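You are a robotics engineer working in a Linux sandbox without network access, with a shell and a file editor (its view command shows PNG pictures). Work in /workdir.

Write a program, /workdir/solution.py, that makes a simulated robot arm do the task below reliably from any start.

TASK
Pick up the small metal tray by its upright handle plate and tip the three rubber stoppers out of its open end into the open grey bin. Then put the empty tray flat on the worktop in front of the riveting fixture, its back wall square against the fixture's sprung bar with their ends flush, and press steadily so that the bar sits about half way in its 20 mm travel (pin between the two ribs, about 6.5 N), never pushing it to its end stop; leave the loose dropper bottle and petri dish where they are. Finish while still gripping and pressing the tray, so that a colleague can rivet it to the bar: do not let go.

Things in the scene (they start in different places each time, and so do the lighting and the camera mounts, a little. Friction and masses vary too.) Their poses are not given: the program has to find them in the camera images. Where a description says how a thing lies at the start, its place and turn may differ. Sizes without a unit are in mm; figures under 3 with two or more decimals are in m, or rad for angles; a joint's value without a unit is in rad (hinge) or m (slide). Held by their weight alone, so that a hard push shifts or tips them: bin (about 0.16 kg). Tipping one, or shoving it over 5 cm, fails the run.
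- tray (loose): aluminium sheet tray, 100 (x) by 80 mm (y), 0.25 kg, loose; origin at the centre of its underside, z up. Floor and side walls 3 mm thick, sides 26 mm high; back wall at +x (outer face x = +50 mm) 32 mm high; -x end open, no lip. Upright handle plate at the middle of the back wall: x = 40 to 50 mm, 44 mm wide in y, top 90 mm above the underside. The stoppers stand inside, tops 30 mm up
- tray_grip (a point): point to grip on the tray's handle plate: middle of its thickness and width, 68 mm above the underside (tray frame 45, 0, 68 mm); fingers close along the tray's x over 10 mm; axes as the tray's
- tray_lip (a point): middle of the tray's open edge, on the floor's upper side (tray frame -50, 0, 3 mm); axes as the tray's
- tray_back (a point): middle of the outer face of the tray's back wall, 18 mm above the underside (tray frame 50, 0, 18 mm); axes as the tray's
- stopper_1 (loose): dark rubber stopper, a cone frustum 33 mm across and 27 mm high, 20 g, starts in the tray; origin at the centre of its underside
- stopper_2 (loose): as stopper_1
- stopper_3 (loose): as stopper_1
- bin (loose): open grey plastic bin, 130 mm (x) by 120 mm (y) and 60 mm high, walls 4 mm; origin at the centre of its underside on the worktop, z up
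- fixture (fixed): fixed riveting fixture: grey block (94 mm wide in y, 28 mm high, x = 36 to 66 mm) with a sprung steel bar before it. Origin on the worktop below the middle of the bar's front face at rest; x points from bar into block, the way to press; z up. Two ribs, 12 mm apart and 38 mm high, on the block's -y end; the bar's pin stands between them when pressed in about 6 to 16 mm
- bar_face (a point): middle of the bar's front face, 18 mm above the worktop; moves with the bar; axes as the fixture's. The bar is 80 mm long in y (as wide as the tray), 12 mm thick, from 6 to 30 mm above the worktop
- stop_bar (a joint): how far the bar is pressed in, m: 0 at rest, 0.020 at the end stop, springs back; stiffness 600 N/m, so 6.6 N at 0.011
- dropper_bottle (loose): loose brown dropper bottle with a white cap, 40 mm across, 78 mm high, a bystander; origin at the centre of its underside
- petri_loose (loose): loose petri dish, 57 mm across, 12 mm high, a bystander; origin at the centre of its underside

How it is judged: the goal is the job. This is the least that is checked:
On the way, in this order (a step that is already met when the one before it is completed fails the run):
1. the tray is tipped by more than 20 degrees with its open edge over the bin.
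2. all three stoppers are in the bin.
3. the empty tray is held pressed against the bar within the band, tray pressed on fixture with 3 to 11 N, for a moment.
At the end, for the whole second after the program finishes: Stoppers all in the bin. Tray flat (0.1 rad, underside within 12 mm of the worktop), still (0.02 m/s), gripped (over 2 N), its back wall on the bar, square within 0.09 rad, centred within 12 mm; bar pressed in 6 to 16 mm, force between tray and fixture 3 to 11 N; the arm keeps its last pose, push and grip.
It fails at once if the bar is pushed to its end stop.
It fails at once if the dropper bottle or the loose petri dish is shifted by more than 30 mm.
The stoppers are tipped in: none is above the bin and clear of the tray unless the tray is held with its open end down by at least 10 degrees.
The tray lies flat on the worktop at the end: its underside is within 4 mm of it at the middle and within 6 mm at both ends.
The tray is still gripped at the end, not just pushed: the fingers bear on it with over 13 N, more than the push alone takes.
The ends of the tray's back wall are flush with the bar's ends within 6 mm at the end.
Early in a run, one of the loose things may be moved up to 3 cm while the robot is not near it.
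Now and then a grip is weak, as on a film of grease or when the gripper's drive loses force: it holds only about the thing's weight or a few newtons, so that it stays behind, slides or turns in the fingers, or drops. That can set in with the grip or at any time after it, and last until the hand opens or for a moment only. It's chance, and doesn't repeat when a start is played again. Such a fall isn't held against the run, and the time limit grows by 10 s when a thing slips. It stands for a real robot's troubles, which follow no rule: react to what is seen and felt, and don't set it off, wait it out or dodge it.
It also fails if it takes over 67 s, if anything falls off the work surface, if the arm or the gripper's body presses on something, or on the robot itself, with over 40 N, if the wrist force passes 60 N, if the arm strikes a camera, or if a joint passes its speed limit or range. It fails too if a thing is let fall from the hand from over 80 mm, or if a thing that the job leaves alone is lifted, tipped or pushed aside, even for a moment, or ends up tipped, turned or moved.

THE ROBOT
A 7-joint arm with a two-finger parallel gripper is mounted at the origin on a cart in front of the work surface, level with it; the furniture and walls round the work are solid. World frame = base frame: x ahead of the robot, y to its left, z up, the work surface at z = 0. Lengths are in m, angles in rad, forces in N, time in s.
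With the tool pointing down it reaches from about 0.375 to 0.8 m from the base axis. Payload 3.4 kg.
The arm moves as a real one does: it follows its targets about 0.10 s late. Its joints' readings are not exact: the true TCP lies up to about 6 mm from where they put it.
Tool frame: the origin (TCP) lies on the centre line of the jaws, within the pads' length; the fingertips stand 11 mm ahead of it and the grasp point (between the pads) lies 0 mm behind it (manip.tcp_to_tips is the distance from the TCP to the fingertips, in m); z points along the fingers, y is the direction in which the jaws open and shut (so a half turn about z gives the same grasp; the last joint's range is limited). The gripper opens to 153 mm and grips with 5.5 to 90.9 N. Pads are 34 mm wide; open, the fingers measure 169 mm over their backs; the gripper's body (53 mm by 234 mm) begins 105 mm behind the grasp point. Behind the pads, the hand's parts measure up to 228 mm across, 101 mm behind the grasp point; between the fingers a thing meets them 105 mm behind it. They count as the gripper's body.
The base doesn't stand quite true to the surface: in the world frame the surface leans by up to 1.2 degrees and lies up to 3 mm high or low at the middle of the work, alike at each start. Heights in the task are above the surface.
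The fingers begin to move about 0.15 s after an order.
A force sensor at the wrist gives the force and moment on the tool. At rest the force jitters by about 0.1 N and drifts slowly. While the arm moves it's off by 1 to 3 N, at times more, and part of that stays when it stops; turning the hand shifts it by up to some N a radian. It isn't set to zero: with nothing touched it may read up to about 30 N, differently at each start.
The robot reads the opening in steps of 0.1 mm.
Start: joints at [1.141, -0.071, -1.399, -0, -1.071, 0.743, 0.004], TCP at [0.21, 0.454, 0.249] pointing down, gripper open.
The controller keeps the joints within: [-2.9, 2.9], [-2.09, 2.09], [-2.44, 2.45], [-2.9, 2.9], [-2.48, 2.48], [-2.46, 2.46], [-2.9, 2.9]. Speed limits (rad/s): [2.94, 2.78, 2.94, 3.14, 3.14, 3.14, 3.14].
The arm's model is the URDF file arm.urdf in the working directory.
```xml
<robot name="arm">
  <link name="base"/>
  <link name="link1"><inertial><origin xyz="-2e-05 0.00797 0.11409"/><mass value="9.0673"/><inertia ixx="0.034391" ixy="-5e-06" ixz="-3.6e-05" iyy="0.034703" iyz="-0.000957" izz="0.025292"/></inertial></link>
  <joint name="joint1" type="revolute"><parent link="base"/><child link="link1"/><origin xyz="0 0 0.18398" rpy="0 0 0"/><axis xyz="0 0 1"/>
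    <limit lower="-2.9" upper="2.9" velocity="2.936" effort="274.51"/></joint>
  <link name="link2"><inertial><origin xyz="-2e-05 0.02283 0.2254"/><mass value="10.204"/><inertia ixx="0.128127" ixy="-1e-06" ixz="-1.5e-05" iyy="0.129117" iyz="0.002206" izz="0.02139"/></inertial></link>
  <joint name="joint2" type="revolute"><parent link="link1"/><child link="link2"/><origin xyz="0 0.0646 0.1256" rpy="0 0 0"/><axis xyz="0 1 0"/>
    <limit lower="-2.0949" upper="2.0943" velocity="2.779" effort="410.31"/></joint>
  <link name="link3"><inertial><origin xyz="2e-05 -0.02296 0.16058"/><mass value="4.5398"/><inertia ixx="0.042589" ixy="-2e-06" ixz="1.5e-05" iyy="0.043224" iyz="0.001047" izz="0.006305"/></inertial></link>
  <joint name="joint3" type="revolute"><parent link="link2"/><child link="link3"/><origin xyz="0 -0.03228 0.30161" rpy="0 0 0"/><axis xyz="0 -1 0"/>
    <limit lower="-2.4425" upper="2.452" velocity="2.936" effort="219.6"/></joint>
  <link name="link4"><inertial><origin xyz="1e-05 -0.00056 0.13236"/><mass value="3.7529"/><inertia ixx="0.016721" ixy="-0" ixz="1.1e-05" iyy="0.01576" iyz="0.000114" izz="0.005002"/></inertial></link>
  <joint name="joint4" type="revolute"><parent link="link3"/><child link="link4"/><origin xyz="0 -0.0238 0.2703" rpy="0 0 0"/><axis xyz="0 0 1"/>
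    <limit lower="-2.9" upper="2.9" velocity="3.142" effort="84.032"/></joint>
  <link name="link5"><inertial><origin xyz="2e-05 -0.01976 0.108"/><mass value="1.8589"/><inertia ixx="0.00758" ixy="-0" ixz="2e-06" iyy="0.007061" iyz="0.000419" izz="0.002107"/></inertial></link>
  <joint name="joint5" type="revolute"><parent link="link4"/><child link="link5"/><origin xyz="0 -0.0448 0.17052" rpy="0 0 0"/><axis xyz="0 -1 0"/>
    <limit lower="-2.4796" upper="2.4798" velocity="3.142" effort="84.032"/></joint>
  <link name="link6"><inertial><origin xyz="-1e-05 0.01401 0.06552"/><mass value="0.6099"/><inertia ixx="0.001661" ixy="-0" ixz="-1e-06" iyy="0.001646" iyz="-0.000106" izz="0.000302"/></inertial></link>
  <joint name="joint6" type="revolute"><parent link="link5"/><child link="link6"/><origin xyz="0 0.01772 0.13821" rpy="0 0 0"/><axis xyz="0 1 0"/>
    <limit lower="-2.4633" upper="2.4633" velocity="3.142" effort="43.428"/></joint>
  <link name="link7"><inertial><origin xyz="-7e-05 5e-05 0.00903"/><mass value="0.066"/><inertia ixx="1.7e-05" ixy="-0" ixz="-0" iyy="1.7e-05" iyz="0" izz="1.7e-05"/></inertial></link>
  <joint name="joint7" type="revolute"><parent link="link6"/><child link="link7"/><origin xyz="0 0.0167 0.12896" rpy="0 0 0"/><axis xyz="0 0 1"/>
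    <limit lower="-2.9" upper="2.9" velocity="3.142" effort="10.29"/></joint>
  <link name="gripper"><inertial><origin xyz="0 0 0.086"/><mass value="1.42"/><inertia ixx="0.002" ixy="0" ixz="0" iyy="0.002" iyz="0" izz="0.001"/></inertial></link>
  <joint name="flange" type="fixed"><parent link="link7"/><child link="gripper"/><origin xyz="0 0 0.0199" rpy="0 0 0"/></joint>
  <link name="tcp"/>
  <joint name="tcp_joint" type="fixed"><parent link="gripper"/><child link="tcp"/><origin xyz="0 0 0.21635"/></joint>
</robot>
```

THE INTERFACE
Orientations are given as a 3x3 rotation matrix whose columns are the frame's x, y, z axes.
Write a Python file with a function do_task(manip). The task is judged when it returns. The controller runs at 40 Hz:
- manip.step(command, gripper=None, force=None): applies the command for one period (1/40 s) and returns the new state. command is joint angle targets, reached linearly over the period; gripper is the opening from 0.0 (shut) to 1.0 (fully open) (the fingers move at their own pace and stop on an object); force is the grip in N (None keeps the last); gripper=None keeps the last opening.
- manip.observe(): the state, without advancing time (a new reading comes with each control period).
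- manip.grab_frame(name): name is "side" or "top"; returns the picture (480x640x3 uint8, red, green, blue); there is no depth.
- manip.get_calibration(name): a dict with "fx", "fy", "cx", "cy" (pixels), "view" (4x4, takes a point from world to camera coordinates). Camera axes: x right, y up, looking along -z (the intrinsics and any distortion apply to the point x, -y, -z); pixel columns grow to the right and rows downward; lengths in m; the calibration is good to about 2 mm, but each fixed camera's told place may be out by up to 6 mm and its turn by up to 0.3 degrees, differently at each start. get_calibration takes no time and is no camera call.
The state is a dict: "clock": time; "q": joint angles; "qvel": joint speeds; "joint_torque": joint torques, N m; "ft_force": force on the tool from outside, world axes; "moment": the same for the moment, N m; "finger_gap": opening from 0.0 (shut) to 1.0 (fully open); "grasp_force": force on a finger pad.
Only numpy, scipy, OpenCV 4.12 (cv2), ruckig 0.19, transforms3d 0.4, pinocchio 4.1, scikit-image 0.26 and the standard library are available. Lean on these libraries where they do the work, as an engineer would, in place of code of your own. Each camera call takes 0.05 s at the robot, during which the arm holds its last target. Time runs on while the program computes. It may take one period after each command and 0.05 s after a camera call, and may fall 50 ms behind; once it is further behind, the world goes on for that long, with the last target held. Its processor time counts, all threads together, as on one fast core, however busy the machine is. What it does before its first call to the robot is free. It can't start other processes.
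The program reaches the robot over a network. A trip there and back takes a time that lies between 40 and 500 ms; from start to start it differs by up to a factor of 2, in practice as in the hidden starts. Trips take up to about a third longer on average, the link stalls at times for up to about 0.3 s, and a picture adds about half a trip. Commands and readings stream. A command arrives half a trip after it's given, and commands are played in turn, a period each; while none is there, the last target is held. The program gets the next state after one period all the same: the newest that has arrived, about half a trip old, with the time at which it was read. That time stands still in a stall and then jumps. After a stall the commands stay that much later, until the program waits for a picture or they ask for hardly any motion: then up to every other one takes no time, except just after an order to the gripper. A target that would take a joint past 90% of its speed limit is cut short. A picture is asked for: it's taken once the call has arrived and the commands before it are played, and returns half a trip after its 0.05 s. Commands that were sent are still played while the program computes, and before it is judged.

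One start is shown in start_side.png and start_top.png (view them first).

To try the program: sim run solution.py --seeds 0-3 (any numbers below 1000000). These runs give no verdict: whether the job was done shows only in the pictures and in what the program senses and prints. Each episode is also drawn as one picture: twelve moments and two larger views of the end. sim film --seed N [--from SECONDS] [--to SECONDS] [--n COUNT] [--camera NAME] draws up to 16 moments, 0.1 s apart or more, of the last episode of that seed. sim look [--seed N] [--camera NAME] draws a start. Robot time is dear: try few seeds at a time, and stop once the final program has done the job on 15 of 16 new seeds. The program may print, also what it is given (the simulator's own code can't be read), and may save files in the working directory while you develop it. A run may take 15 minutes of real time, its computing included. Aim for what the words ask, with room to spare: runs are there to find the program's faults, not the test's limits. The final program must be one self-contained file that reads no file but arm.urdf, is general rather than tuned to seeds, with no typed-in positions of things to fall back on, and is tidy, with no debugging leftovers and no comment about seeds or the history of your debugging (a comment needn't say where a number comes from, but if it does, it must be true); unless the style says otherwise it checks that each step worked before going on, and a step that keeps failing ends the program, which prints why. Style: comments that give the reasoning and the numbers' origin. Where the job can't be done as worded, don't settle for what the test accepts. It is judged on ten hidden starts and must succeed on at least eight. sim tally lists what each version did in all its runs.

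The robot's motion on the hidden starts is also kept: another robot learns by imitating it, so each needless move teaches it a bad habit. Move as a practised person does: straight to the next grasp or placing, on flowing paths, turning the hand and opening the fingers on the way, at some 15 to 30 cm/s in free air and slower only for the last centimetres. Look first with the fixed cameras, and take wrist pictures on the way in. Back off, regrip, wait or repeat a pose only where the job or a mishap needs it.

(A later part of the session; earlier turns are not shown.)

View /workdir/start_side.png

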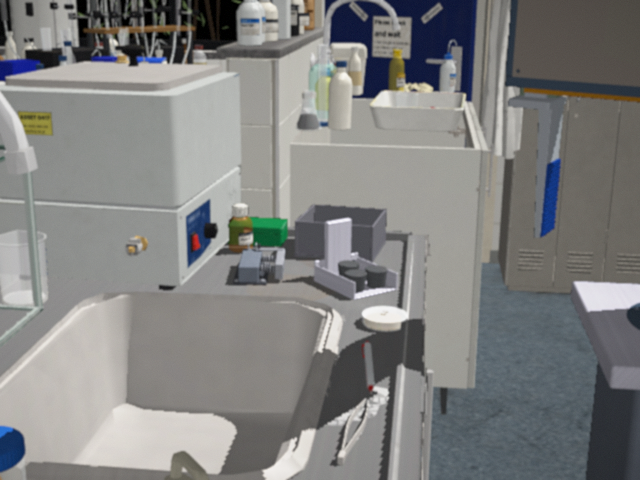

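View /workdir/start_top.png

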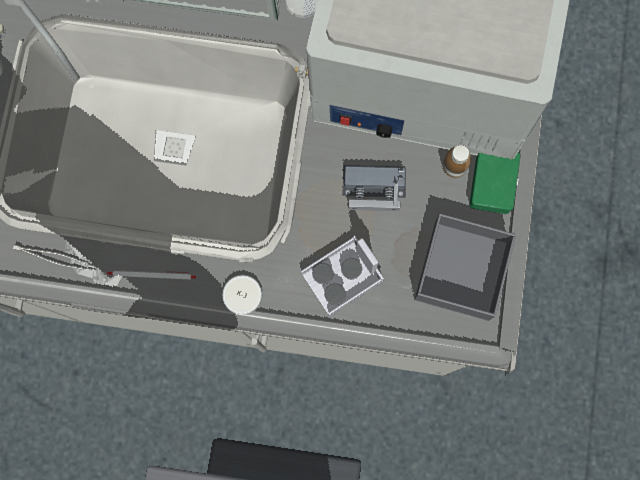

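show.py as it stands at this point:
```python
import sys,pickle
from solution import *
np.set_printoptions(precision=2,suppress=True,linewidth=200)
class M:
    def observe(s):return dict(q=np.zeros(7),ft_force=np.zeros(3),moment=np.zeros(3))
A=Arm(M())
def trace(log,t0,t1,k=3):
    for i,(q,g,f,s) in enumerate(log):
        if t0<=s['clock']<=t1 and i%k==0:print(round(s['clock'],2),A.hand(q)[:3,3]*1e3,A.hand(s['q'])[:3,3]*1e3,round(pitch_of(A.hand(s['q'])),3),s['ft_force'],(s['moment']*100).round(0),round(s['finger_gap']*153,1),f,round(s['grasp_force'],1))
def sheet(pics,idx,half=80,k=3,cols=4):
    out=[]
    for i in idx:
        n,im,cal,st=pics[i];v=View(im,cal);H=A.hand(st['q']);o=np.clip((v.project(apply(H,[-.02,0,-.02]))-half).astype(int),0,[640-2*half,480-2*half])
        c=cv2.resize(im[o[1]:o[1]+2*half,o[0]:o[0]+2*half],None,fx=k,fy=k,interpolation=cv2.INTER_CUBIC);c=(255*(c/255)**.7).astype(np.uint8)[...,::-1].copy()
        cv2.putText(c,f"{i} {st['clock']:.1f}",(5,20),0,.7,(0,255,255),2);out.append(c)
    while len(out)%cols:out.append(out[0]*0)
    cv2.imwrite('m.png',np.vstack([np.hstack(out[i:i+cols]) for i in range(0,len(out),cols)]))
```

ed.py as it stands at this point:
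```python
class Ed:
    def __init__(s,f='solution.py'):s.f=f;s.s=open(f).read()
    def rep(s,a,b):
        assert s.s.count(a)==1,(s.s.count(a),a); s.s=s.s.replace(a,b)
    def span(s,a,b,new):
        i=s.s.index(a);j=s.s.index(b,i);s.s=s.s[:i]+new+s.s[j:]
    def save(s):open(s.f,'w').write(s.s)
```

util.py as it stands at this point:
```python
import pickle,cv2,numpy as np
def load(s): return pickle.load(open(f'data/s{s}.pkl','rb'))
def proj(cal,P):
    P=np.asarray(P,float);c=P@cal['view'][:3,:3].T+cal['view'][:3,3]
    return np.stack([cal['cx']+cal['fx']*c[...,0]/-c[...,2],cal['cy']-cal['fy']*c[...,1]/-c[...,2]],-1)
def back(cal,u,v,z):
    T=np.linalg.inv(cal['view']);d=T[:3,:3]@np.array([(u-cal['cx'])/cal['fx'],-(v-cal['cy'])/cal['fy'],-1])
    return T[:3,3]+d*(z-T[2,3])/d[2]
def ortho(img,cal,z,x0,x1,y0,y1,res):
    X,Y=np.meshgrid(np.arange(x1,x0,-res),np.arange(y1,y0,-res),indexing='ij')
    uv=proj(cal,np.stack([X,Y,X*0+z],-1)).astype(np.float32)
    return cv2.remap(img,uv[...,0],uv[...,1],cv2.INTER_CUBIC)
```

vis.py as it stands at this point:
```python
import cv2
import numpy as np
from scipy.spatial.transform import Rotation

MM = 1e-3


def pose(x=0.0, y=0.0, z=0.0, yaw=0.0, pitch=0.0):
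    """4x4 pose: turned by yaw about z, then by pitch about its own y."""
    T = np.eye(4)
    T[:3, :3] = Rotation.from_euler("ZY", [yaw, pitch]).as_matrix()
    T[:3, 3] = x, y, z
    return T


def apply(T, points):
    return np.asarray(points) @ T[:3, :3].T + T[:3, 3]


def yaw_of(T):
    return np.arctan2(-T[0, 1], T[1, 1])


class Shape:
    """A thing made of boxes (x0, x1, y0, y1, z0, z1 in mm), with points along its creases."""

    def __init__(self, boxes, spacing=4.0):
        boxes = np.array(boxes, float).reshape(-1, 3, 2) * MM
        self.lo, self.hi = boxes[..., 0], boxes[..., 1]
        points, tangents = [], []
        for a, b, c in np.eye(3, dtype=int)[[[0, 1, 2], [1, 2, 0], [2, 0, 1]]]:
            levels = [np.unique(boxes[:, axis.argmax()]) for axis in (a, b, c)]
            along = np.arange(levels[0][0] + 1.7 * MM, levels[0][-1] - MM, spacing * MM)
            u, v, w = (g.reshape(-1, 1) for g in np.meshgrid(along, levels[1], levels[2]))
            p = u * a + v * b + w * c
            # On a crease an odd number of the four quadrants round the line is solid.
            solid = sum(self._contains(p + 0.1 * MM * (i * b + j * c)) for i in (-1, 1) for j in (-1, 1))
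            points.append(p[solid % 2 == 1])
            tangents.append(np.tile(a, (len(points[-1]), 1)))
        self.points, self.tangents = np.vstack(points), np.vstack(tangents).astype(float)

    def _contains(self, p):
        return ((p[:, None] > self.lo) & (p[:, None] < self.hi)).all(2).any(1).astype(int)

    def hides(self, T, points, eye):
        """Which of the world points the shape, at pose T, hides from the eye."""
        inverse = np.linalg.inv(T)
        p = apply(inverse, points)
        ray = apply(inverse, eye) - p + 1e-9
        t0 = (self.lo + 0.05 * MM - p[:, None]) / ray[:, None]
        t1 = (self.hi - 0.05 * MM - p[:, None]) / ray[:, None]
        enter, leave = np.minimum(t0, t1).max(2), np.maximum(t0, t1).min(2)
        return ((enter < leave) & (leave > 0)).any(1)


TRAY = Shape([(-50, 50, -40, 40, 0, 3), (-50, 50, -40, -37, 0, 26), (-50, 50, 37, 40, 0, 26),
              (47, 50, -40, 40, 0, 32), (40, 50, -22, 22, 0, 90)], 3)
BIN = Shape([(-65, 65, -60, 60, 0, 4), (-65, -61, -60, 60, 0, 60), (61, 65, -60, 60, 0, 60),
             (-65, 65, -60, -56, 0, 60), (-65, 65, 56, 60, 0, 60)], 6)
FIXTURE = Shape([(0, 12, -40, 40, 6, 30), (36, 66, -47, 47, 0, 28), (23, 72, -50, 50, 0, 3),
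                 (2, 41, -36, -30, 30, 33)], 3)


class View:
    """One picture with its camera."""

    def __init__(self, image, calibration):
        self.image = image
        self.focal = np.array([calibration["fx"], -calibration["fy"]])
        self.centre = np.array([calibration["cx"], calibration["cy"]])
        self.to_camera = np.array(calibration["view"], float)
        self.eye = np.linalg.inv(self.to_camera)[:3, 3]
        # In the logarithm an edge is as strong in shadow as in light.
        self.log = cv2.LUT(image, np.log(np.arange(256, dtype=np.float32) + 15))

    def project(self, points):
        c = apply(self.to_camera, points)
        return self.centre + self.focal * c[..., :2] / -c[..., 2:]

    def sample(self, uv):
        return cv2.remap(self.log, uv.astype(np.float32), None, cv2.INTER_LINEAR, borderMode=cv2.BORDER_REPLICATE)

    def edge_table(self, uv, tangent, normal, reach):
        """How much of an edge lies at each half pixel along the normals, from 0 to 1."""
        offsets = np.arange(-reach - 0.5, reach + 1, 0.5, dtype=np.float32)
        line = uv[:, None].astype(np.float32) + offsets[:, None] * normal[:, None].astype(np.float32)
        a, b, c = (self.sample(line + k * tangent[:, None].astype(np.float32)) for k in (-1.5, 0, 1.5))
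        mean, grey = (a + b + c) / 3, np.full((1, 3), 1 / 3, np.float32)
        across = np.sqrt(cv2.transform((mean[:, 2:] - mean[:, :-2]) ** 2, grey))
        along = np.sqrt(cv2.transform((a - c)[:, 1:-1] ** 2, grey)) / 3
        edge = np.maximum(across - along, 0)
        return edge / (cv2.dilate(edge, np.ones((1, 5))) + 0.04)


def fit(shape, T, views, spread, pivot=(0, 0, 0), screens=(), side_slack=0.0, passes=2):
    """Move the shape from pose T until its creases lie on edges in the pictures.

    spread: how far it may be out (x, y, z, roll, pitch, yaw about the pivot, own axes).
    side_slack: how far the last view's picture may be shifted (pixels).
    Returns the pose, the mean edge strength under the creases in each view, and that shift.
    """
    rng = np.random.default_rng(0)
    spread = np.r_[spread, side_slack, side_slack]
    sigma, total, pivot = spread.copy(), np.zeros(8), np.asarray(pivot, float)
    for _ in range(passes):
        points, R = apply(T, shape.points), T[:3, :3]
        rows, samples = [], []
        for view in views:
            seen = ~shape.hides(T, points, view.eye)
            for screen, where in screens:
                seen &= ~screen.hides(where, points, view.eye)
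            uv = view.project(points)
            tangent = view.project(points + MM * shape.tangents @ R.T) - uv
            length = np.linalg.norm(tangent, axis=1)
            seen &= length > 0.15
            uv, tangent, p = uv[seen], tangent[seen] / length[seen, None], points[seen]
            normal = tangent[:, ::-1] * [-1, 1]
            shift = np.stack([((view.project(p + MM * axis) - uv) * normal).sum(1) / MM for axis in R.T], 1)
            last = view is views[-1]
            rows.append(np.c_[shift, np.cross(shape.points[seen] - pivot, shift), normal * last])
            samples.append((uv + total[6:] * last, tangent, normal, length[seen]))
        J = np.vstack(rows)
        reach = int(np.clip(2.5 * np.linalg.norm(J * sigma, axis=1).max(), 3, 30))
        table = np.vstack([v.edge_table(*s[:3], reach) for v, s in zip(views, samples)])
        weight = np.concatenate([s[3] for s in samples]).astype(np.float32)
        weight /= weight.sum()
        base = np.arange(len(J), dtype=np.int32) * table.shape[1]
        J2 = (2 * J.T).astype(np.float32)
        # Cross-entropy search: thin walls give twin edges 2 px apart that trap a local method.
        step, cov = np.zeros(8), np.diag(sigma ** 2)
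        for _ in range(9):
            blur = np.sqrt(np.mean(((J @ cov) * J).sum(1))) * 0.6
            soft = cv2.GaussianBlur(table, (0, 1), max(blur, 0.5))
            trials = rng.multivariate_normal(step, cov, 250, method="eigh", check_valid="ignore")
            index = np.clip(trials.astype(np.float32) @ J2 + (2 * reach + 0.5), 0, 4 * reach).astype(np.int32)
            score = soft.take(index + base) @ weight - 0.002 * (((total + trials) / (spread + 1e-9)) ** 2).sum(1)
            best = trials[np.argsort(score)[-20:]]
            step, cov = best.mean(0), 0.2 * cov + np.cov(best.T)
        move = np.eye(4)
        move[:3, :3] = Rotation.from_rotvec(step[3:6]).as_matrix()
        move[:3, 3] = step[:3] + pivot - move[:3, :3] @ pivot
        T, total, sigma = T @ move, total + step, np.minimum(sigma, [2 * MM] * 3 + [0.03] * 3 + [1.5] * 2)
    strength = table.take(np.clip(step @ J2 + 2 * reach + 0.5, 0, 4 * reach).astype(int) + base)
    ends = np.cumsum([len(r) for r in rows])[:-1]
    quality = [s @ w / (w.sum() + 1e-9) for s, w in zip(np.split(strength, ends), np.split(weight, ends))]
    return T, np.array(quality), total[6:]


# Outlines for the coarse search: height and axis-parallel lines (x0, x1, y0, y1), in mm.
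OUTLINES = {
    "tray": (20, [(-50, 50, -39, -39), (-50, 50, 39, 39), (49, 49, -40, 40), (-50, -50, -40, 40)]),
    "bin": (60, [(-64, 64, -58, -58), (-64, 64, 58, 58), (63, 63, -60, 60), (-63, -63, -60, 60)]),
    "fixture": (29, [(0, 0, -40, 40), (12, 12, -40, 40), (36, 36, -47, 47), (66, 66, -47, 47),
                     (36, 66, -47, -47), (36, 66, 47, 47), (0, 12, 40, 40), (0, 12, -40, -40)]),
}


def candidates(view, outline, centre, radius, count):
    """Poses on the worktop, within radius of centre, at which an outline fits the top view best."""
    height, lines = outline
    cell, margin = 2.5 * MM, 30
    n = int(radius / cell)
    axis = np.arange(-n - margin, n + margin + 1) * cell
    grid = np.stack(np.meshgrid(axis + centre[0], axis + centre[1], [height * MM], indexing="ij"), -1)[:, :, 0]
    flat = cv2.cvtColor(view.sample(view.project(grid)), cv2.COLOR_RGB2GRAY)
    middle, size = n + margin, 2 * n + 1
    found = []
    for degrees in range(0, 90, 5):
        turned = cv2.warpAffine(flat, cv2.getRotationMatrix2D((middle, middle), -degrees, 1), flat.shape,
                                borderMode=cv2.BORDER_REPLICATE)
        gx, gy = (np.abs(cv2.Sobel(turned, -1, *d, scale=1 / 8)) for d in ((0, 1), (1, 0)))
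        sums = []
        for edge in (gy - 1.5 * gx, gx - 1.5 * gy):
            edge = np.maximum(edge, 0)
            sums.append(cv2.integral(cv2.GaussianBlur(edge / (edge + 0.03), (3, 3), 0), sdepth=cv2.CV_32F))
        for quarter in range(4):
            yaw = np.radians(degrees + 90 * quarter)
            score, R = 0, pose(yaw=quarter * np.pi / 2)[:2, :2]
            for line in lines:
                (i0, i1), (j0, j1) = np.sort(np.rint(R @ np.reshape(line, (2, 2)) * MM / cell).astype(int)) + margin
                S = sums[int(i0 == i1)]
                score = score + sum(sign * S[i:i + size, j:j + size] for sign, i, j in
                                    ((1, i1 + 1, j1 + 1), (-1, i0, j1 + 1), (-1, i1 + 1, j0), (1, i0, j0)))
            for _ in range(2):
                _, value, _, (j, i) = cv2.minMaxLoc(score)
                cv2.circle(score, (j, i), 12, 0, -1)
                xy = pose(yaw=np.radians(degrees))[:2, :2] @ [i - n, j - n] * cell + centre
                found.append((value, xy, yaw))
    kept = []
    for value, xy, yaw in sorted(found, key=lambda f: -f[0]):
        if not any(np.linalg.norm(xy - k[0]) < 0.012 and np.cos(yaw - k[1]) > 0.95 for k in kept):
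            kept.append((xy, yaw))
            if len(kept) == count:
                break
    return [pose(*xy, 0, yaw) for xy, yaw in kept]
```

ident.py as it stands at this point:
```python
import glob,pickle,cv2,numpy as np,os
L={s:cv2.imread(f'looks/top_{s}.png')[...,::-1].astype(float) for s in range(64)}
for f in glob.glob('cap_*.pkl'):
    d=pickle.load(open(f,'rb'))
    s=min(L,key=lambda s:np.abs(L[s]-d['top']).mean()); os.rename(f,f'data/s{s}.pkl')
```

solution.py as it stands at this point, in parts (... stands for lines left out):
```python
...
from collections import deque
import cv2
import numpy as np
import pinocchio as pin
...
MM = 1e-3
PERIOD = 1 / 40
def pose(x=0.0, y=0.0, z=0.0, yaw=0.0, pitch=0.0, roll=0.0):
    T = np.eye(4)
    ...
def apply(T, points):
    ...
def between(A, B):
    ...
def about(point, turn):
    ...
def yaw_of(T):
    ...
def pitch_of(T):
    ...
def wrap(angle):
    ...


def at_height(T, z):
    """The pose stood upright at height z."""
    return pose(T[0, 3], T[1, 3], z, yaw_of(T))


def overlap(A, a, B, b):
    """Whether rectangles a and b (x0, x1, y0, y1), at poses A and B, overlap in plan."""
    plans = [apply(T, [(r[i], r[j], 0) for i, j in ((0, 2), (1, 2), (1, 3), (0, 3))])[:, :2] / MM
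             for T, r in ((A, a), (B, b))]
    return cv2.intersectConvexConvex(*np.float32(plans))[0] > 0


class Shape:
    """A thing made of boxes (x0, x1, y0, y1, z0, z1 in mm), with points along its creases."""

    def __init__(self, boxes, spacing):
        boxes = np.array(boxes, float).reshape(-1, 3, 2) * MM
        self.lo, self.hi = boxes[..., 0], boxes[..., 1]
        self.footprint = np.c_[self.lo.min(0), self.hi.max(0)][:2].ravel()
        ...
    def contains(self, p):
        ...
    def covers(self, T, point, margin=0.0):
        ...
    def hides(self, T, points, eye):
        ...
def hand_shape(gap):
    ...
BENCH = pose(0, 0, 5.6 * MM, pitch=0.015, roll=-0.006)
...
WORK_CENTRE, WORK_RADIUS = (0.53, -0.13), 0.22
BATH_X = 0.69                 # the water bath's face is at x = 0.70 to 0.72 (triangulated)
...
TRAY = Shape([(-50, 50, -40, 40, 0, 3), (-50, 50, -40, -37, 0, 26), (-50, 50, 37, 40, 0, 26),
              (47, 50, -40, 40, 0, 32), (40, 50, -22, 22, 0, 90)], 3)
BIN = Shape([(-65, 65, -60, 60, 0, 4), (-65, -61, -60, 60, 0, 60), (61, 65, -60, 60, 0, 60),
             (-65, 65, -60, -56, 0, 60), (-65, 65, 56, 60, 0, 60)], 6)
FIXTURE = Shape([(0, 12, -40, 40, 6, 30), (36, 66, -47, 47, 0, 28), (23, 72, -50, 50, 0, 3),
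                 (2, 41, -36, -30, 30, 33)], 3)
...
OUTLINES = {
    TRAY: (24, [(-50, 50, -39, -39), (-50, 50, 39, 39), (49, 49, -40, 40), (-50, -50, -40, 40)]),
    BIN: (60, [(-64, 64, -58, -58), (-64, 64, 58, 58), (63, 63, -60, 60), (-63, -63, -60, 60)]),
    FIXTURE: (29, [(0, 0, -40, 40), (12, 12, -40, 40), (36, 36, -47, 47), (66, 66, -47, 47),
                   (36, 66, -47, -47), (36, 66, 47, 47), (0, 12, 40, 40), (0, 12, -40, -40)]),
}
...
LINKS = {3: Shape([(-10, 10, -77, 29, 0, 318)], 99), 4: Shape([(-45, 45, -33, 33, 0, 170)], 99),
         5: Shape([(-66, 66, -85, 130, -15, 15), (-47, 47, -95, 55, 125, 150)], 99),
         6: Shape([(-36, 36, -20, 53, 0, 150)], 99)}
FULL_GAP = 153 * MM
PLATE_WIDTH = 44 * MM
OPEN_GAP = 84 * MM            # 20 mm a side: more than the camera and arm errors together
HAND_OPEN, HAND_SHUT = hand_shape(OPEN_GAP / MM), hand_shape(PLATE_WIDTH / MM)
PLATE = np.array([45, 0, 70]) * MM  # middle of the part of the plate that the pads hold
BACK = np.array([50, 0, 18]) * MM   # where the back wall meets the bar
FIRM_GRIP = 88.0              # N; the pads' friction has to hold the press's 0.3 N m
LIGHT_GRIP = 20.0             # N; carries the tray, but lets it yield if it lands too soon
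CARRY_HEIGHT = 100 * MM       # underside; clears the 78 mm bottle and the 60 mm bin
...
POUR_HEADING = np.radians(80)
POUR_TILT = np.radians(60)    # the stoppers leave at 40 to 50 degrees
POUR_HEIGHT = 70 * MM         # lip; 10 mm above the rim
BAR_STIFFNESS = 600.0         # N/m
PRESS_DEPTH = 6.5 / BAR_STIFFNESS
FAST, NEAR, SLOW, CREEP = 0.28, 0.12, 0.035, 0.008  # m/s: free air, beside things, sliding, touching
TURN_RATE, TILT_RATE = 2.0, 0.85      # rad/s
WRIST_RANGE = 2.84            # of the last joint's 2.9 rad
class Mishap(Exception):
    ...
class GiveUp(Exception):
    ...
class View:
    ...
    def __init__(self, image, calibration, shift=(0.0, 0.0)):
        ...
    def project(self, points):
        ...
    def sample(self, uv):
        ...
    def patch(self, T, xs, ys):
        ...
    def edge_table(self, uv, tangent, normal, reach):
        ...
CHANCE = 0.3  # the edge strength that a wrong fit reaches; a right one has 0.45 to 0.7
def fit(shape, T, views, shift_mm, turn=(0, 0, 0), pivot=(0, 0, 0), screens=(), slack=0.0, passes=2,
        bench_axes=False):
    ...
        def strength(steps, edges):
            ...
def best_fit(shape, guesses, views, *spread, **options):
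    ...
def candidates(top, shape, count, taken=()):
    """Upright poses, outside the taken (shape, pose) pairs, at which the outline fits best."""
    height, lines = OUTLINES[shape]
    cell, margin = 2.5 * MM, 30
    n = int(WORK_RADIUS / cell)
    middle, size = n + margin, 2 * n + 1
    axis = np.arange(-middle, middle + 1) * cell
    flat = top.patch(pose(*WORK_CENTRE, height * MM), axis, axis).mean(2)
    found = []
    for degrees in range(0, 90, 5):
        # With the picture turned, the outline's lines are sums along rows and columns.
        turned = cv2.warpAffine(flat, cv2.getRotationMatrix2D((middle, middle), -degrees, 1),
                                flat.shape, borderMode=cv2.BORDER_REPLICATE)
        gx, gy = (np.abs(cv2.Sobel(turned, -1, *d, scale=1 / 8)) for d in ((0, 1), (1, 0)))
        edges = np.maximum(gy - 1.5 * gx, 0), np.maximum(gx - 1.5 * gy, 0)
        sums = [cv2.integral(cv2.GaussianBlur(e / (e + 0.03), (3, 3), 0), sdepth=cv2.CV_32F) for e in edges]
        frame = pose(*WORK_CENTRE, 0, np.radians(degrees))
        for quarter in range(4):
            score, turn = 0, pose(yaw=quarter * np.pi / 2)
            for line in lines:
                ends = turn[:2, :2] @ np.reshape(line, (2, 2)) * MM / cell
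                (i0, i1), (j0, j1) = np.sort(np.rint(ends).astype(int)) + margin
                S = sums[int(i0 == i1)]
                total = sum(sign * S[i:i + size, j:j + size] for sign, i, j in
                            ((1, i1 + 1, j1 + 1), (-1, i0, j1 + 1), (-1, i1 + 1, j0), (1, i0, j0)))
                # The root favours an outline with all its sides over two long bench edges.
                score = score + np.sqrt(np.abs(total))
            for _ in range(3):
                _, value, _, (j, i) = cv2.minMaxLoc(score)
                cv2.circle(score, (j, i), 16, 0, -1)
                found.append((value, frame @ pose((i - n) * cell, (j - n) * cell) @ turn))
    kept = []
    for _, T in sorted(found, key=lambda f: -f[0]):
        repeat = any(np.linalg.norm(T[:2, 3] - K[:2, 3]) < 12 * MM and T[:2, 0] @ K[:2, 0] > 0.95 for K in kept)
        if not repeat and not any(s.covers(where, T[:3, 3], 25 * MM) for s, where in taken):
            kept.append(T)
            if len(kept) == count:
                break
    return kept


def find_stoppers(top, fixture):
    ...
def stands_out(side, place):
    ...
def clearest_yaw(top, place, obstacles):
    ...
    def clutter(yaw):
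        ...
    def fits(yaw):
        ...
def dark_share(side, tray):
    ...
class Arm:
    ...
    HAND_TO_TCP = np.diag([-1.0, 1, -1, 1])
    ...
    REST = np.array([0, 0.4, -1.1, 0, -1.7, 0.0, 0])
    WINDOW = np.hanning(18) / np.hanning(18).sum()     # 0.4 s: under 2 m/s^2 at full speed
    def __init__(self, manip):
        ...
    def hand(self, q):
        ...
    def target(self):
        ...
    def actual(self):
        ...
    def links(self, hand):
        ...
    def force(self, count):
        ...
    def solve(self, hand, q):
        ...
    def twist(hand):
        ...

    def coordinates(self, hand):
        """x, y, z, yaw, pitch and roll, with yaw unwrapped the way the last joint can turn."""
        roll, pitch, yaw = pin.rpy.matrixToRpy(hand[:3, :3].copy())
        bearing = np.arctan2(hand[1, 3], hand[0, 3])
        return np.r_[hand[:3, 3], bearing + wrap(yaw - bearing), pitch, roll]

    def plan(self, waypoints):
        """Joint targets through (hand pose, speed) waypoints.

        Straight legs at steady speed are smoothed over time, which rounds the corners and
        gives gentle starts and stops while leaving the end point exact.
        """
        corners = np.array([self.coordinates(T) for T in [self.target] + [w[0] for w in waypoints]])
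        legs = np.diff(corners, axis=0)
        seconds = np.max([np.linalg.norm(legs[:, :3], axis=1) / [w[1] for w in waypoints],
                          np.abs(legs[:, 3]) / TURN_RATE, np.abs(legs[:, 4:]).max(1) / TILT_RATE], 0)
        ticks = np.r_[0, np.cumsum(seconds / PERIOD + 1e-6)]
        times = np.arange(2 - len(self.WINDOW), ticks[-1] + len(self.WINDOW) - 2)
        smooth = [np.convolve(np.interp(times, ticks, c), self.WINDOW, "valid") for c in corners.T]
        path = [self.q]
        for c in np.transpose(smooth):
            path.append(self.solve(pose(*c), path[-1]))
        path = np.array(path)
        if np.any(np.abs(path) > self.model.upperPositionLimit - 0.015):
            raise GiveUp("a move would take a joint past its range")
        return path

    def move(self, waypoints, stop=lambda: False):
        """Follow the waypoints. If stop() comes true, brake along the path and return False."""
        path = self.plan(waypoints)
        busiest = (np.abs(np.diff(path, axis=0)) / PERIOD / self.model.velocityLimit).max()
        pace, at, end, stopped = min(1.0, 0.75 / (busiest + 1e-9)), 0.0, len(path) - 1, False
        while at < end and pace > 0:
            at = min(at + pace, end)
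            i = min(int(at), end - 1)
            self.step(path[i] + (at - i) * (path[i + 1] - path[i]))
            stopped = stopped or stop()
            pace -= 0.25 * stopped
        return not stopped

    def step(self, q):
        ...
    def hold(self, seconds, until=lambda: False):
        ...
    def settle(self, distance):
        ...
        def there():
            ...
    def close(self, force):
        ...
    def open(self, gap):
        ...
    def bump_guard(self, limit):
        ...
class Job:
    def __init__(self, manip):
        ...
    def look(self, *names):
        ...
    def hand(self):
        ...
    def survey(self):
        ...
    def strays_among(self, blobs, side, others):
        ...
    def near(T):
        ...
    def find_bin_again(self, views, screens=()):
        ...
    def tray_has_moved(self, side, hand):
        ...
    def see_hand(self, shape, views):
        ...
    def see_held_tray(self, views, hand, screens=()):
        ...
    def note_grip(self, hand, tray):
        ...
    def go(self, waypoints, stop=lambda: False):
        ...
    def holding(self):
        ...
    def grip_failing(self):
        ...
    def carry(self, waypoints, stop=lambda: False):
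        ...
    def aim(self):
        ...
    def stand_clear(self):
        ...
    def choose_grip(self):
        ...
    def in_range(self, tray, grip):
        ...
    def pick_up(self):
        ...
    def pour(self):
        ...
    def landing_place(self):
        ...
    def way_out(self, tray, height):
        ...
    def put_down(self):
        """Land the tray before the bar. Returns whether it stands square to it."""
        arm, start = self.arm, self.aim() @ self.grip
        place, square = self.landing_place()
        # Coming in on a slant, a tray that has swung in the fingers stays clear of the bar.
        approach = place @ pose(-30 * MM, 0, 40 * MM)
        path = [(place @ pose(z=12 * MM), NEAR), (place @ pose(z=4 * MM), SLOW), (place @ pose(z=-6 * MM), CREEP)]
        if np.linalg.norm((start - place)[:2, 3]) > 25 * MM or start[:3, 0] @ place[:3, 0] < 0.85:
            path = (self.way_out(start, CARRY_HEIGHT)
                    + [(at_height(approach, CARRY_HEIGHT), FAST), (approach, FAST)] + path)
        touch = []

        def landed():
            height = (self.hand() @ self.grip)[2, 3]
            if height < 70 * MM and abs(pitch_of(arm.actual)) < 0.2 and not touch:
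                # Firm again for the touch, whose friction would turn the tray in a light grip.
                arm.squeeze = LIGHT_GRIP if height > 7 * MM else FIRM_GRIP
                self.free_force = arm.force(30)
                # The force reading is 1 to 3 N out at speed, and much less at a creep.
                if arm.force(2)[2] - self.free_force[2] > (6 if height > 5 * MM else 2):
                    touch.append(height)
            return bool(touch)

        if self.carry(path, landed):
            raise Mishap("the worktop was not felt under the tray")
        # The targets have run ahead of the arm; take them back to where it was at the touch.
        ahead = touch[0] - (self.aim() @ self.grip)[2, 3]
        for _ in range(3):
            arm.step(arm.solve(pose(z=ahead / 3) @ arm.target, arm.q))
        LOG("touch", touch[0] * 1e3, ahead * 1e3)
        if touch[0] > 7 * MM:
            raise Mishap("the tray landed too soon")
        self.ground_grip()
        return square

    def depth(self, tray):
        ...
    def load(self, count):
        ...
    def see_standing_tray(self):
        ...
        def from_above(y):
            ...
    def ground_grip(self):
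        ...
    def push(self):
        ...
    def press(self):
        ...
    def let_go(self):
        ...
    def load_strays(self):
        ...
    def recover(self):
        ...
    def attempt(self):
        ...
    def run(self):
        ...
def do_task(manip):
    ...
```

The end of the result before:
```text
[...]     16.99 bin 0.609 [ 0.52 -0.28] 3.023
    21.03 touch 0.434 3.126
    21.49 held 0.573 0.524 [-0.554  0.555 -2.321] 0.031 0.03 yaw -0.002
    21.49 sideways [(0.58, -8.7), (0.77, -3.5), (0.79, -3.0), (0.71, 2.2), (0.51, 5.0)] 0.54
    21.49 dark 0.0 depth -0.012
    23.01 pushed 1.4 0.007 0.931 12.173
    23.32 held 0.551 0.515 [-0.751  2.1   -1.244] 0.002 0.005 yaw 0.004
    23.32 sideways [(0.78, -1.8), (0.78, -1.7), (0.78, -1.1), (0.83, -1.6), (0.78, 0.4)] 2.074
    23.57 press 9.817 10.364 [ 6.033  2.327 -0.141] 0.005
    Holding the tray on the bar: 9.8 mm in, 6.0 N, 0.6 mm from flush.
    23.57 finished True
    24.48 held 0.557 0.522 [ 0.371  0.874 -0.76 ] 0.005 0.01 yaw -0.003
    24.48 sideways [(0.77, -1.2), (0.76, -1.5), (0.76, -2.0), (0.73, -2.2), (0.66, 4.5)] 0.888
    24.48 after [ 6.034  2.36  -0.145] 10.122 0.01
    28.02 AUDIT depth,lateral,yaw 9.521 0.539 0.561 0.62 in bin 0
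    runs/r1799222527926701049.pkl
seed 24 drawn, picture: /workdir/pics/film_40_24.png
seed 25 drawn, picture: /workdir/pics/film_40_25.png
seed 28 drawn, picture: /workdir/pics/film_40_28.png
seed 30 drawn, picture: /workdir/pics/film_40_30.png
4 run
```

```bash
cd /workdir; python - <<'E'
from show import *
a=pickle.load(open('runs/r1799222499387105586.pkl','rb'))[1];b=pickle.load(open('runs/r1799222527926701049.pkl','rb'))[1];c=pickle.load(open('runs/r1799222539446862199.pkl','rb'))[1]
R=lambda im:cv2.resize(im[100:400,170:570,::-1],None,fx=2.2,fy=2.2,interpolation=cv2.INTER_CUBIC)
cv2.imwrite('m.png',np.vstack([np.hstack([R(a[-2][1]),R(a[-1][1])]),np.hstack([R(b[-2][1]),R(c[-2][1])])]))
E
```

View /workdir/m.png

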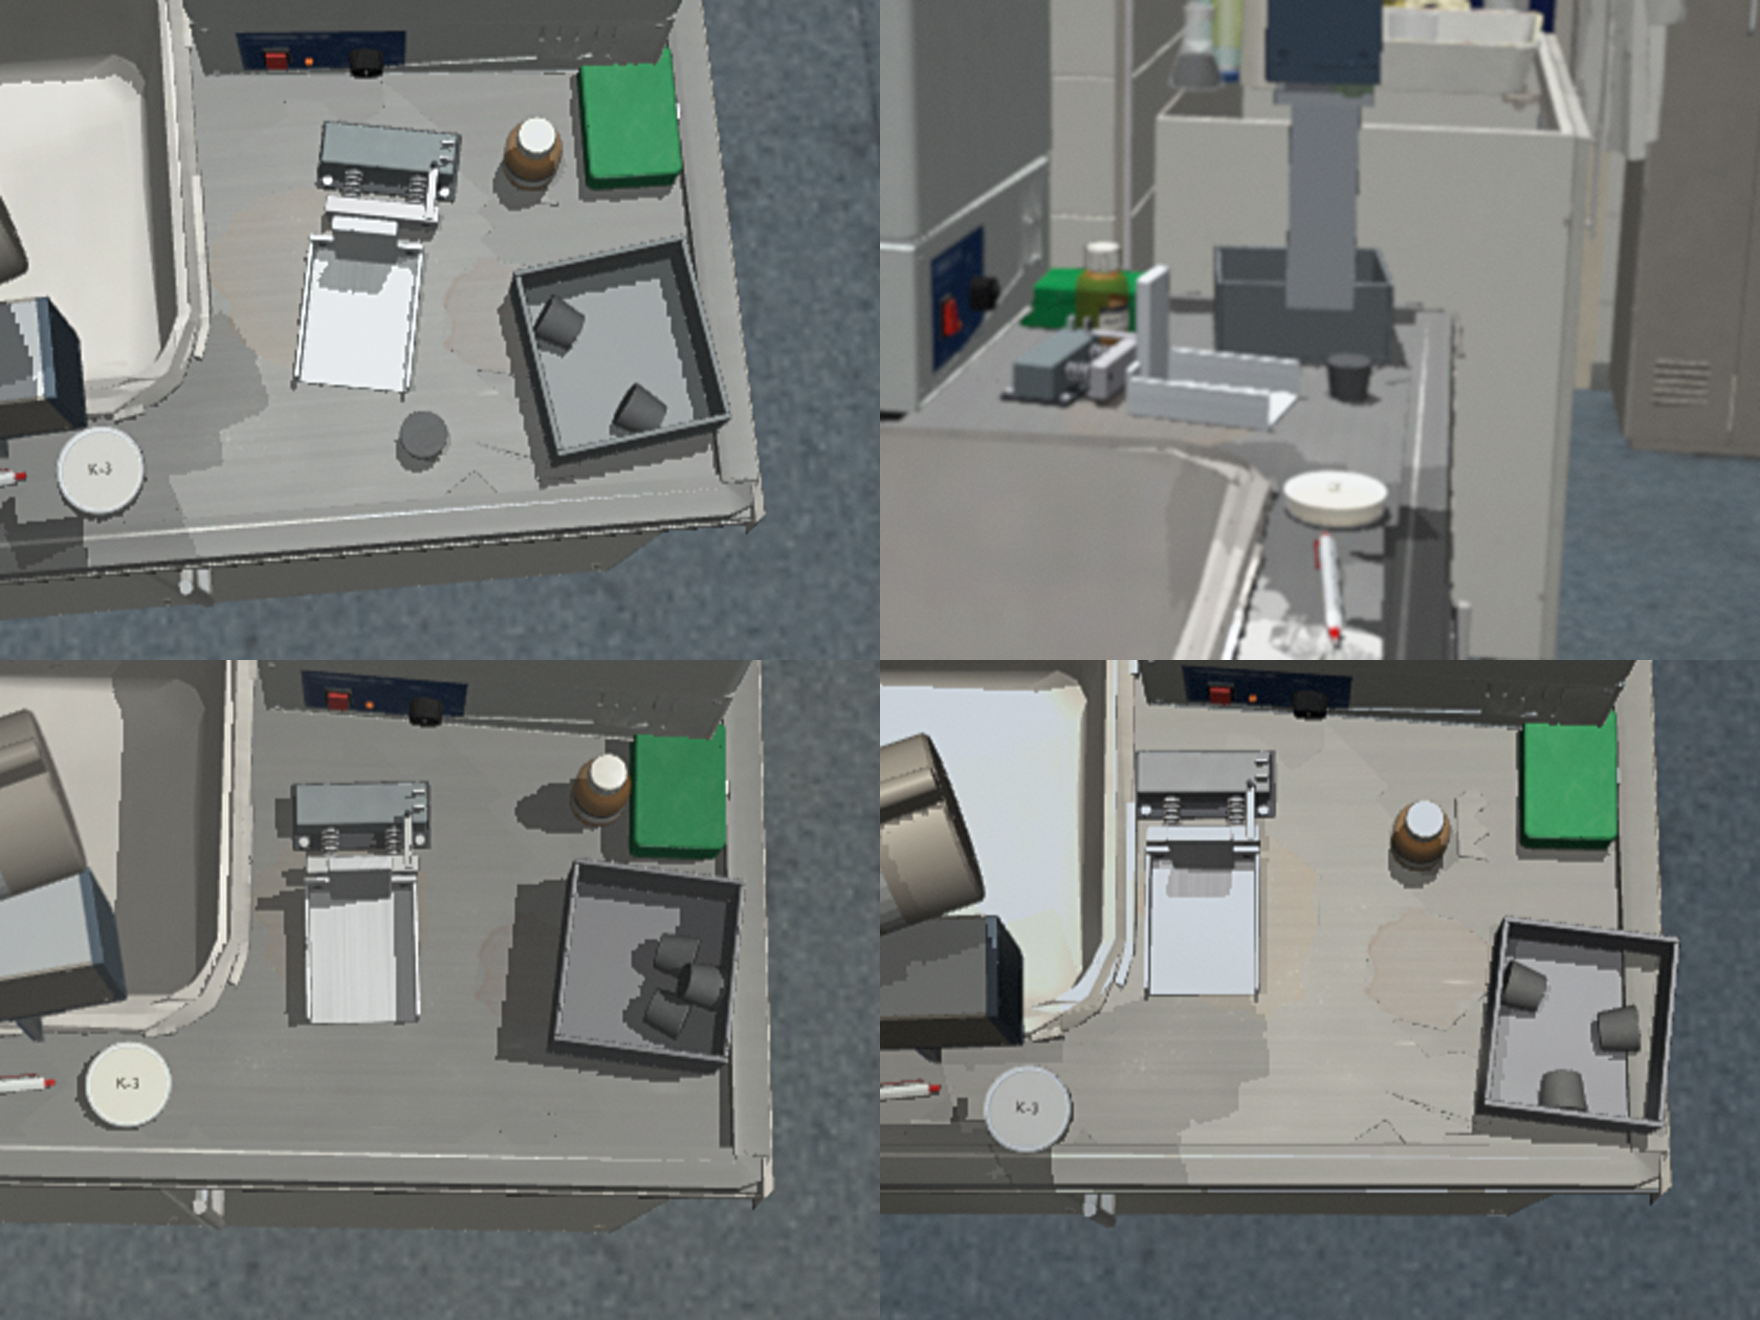

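```bash
cd /workdir; python - <<'E'
from ed import *
e=Ed()
e.rep('''    flat = top.patch(pose(*WORK_CENTRE, height * MM), axis, axis).mean(2)
''','''    flat = top.patch(pose(*WORK_CENTRE, height * MM), axis, axis).mean(2)
    for other, T in taken:
        corners = (plan(T, other.footprint + np.array([-4, 4, -4, 4]) * MM) - WORK_CENTRE) / cell + middle
        cv2.fillConvexPoly(flat, np.int32(np.rint(corners[:, ::-1])), np.nan)
''')
e.rep("gx, gy = (np.abs(cv2.Sobel(turned, -1, *d, scale=1 / 8)) for d in ((0, 1), (1, 0)))","gx, gy = (np.abs(cv2.patchNaNs(cv2.Sobel(turned, -1, *d, scale=1 / 8))) for d in ((0, 1), (1, 0)))")
e.rep('''        repeat = any(np.linalg.norm(T[:2, 3] - K[:2, 3]) < 12 * MM and T[:2, 0] @ K[:2, 0] > 0.95 for K in kept)
        if not repeat and not any(s.covers(where, T[:3, 3], 25 * MM) for s, where in taken):
''','''        if not any(np.linalg.norm(T[:2, 3] - K[:2, 3]) < 12 * MM and T[:2, 0] @ K[:2, 0] > 0.95 for K in kept):
''')
e.rep("            for _ in range(3):\n                _, value","            for _ in range(2):\n                _, value")
e.rep('"""Upright poses, outside the taken (shape, pose) pairs, at which the outline fits best."""','"""Upright poses at which the outline fits best, ignoring edges of the taken (shape, pose) pairs."""')
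e.span("def overlap(","class Shape",'''def plan(T, rectangle):
    """The corners, from above, of a rectangle (x0, x1, y0, y1) at pose T."""
    x0, x1, y0, y1 = rectangle
    return apply(T, [(x0, y0, 0), (x1, y0, 0), (x1, y1, 0), (x0, y1, 0)])[:, :2]


def overlap(A, a, B, b):
    """Whether rectangles a and b, at poses A and B, overlap from above."""
    return cv2.intersectConvexConvex(np.float32(plan(A, a) / MM), np.float32(plan(B, b) / MM))[0] > 0


''')
e.rep("    def plan(self, waypoints)","    def joint_path(self, waypoints)");e.rep("self.plan(waypoints)","self.joint_path(waypoints)")
e.save()
E
for s in $(seq 64 127); do p=$(sim look --seed $s --camera top | awk '{print $2}'); mv $p looks/top_$s.png; done
cat > t16.py <<'E'
from solution import *
import solution,pickle,sys
from util import load
from multiprocessing import Pool
ref=load(3);sift=cv2.SIFT_create(3000);g=cv2.cvtColor(ref['top'],cv2.COLOR_RGB2GRAY)
def one(s):
    im=cv2.imread(f'looks/top_{s}.png')[...,::-1]
    # stand-in calibration: register to a calibrated picture by a homography
    k1,d1=sift.detectAndCompute(cv2.equalizeHist(g),None);k2,d2=sift.detectAndCompute(cv2.equalizeHist(cv2.cvtColor(im,cv2.COLOR_RGB2GRAY)),None)
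    m=[a for a,b in cv2.BFMatcher().knnMatch(d2,d1,2) if a.distance<.8*b.distance]
    H,_=cv2.estimateAffinePartial2D(np.float32([k2[a.queryIdx].pt for a in m]),np.float32([k1[a.trainIdx].pt for a in m]),ransacReprojThreshold=4)
    im=cv2.warpAffine(np.ascontiguousarray(im),H,(640,480),flags=cv2.INTER_CUBIC);top=View(im,ref['top_cal']);sp=((3,3,0),(0,0,.04))
    B,qb,_=best_fit(BIN,candidates(top,BIN,3),[top],*sp);X,qf,_=best_fit(FIXTURE,candidates(top,FIXTURE,3,[(BIN,B)]),[top],*sp)
    C=candidates(top,TRAY,6,[(BIN,B),(FIXTURE,X)]);T=best_fit(TRAY,C,[top],*sp)[0];T,qt,_=best_fit(TRAY,[T,T@pose(yaw=np.pi)],[top],*sp)
    rank=[i for i,c in enumerate(C) if np.linalg.norm((c-T)[:2,3])<.012 and abs(c[:2,0]@T[:2,0])>.95]
    bl=find_stoppers(top,X);n=sum(sc>.65 and TRAY.covers(T,p,-5*MM) for sc,p in bl)
    im=im.copy()
    for sh,P,c in((BIN,B,(0,255,0)),(FIXTURE,X,(0,255,255)),(TRAY,T,(255,0,0))):
        cv2.polylines(im,[np.int32(top.project(np.c_[plan(P,sh.footprint),np.ones(4)*.03]))],True,c)
    cv2.circle(im,tuple(np.int32(top.project(apply(T,[.045,0,.09])))),4,(255,0,255),-1)
    gap=min(a for a in range(0,200,2) if not overlap(X@pose(-.05,a*MM),TRAY.footprint,B,BIN.footprint))
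    c=im[130:360,250:540,::-1].copy();cv2.putText(c,str(s),(2,14),0,.5,(0,0,255),2)
    return s,qb,qf,qt,rank[:1],n,gap,np.degrees(yaw_of(T)),c
R=Pool(4).map(one,range(128))
for r in R:
    if r[1]<.5 or r[2]<.45 or r[3]<.55 or r[4] not in([0],[1]) or r[5]!=3 or r[6]:print(r[0],np.round(r[1:4],2),r[4:7])
print('needs flip',sum(not -172<r[7]<155 for r in R))
for k in range(2):cv2.imwrite(f'm{k+1}.png',cv2.resize(np.vstack([np.hstack([r[-1] for r in R[k*64+i*8:k*64+i*8+8]]) for i in range(8)]),None,fx=.85,fy=.85,interpolation=cv2.INTER_AREA))
E
OMP_NUM_THREADS=1 python t16.py
```

View /workdir/m2.png

```text
16 [0.67 0.6  0.65] ([2], np.int64(3), 0)
20 [0.62 0.56 0.65] ([0], np.int64(3), 12)
24 [0.63 0.58 0.65] ([0], np.int64(2), 0)
25 [0.71 0.56 0.66] ([0], np.int64(3), 12)
28 [0.64 0.56 0.63] ([0], np.int64(2), 0)
32 [0.69 0.64 0.71] ([2], np.int64(3), 0)
61 [0.65 0.6  0.65] ([2], np.int64(3), 0)
63 [0.63 0.54 0.67] ([0], np.int64(4), 0)
74 [0.64 0.55 0.62] ([2], np.int64(3), 0)
75 [0.68 0.55 0.58] ([2], np.int64(3), 0)
78 [0.69 0.6  0.68] ([2], np.int64(3), 0)
92 [0.67 0.61 0.69] ([0], np.int64(3), 10)
97 [0.64 0.54 0.63] ([0], np.int64(3), 16)
99 [0.63 0.59 0.69] ([2], np.int64(3), 10)
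116 [0.66 0.61 0.69] ([2], np.int64(3), 0)
123 [0.67 0.61 0.71] ([0], np.int64(2), 0)
needs flip 2
```

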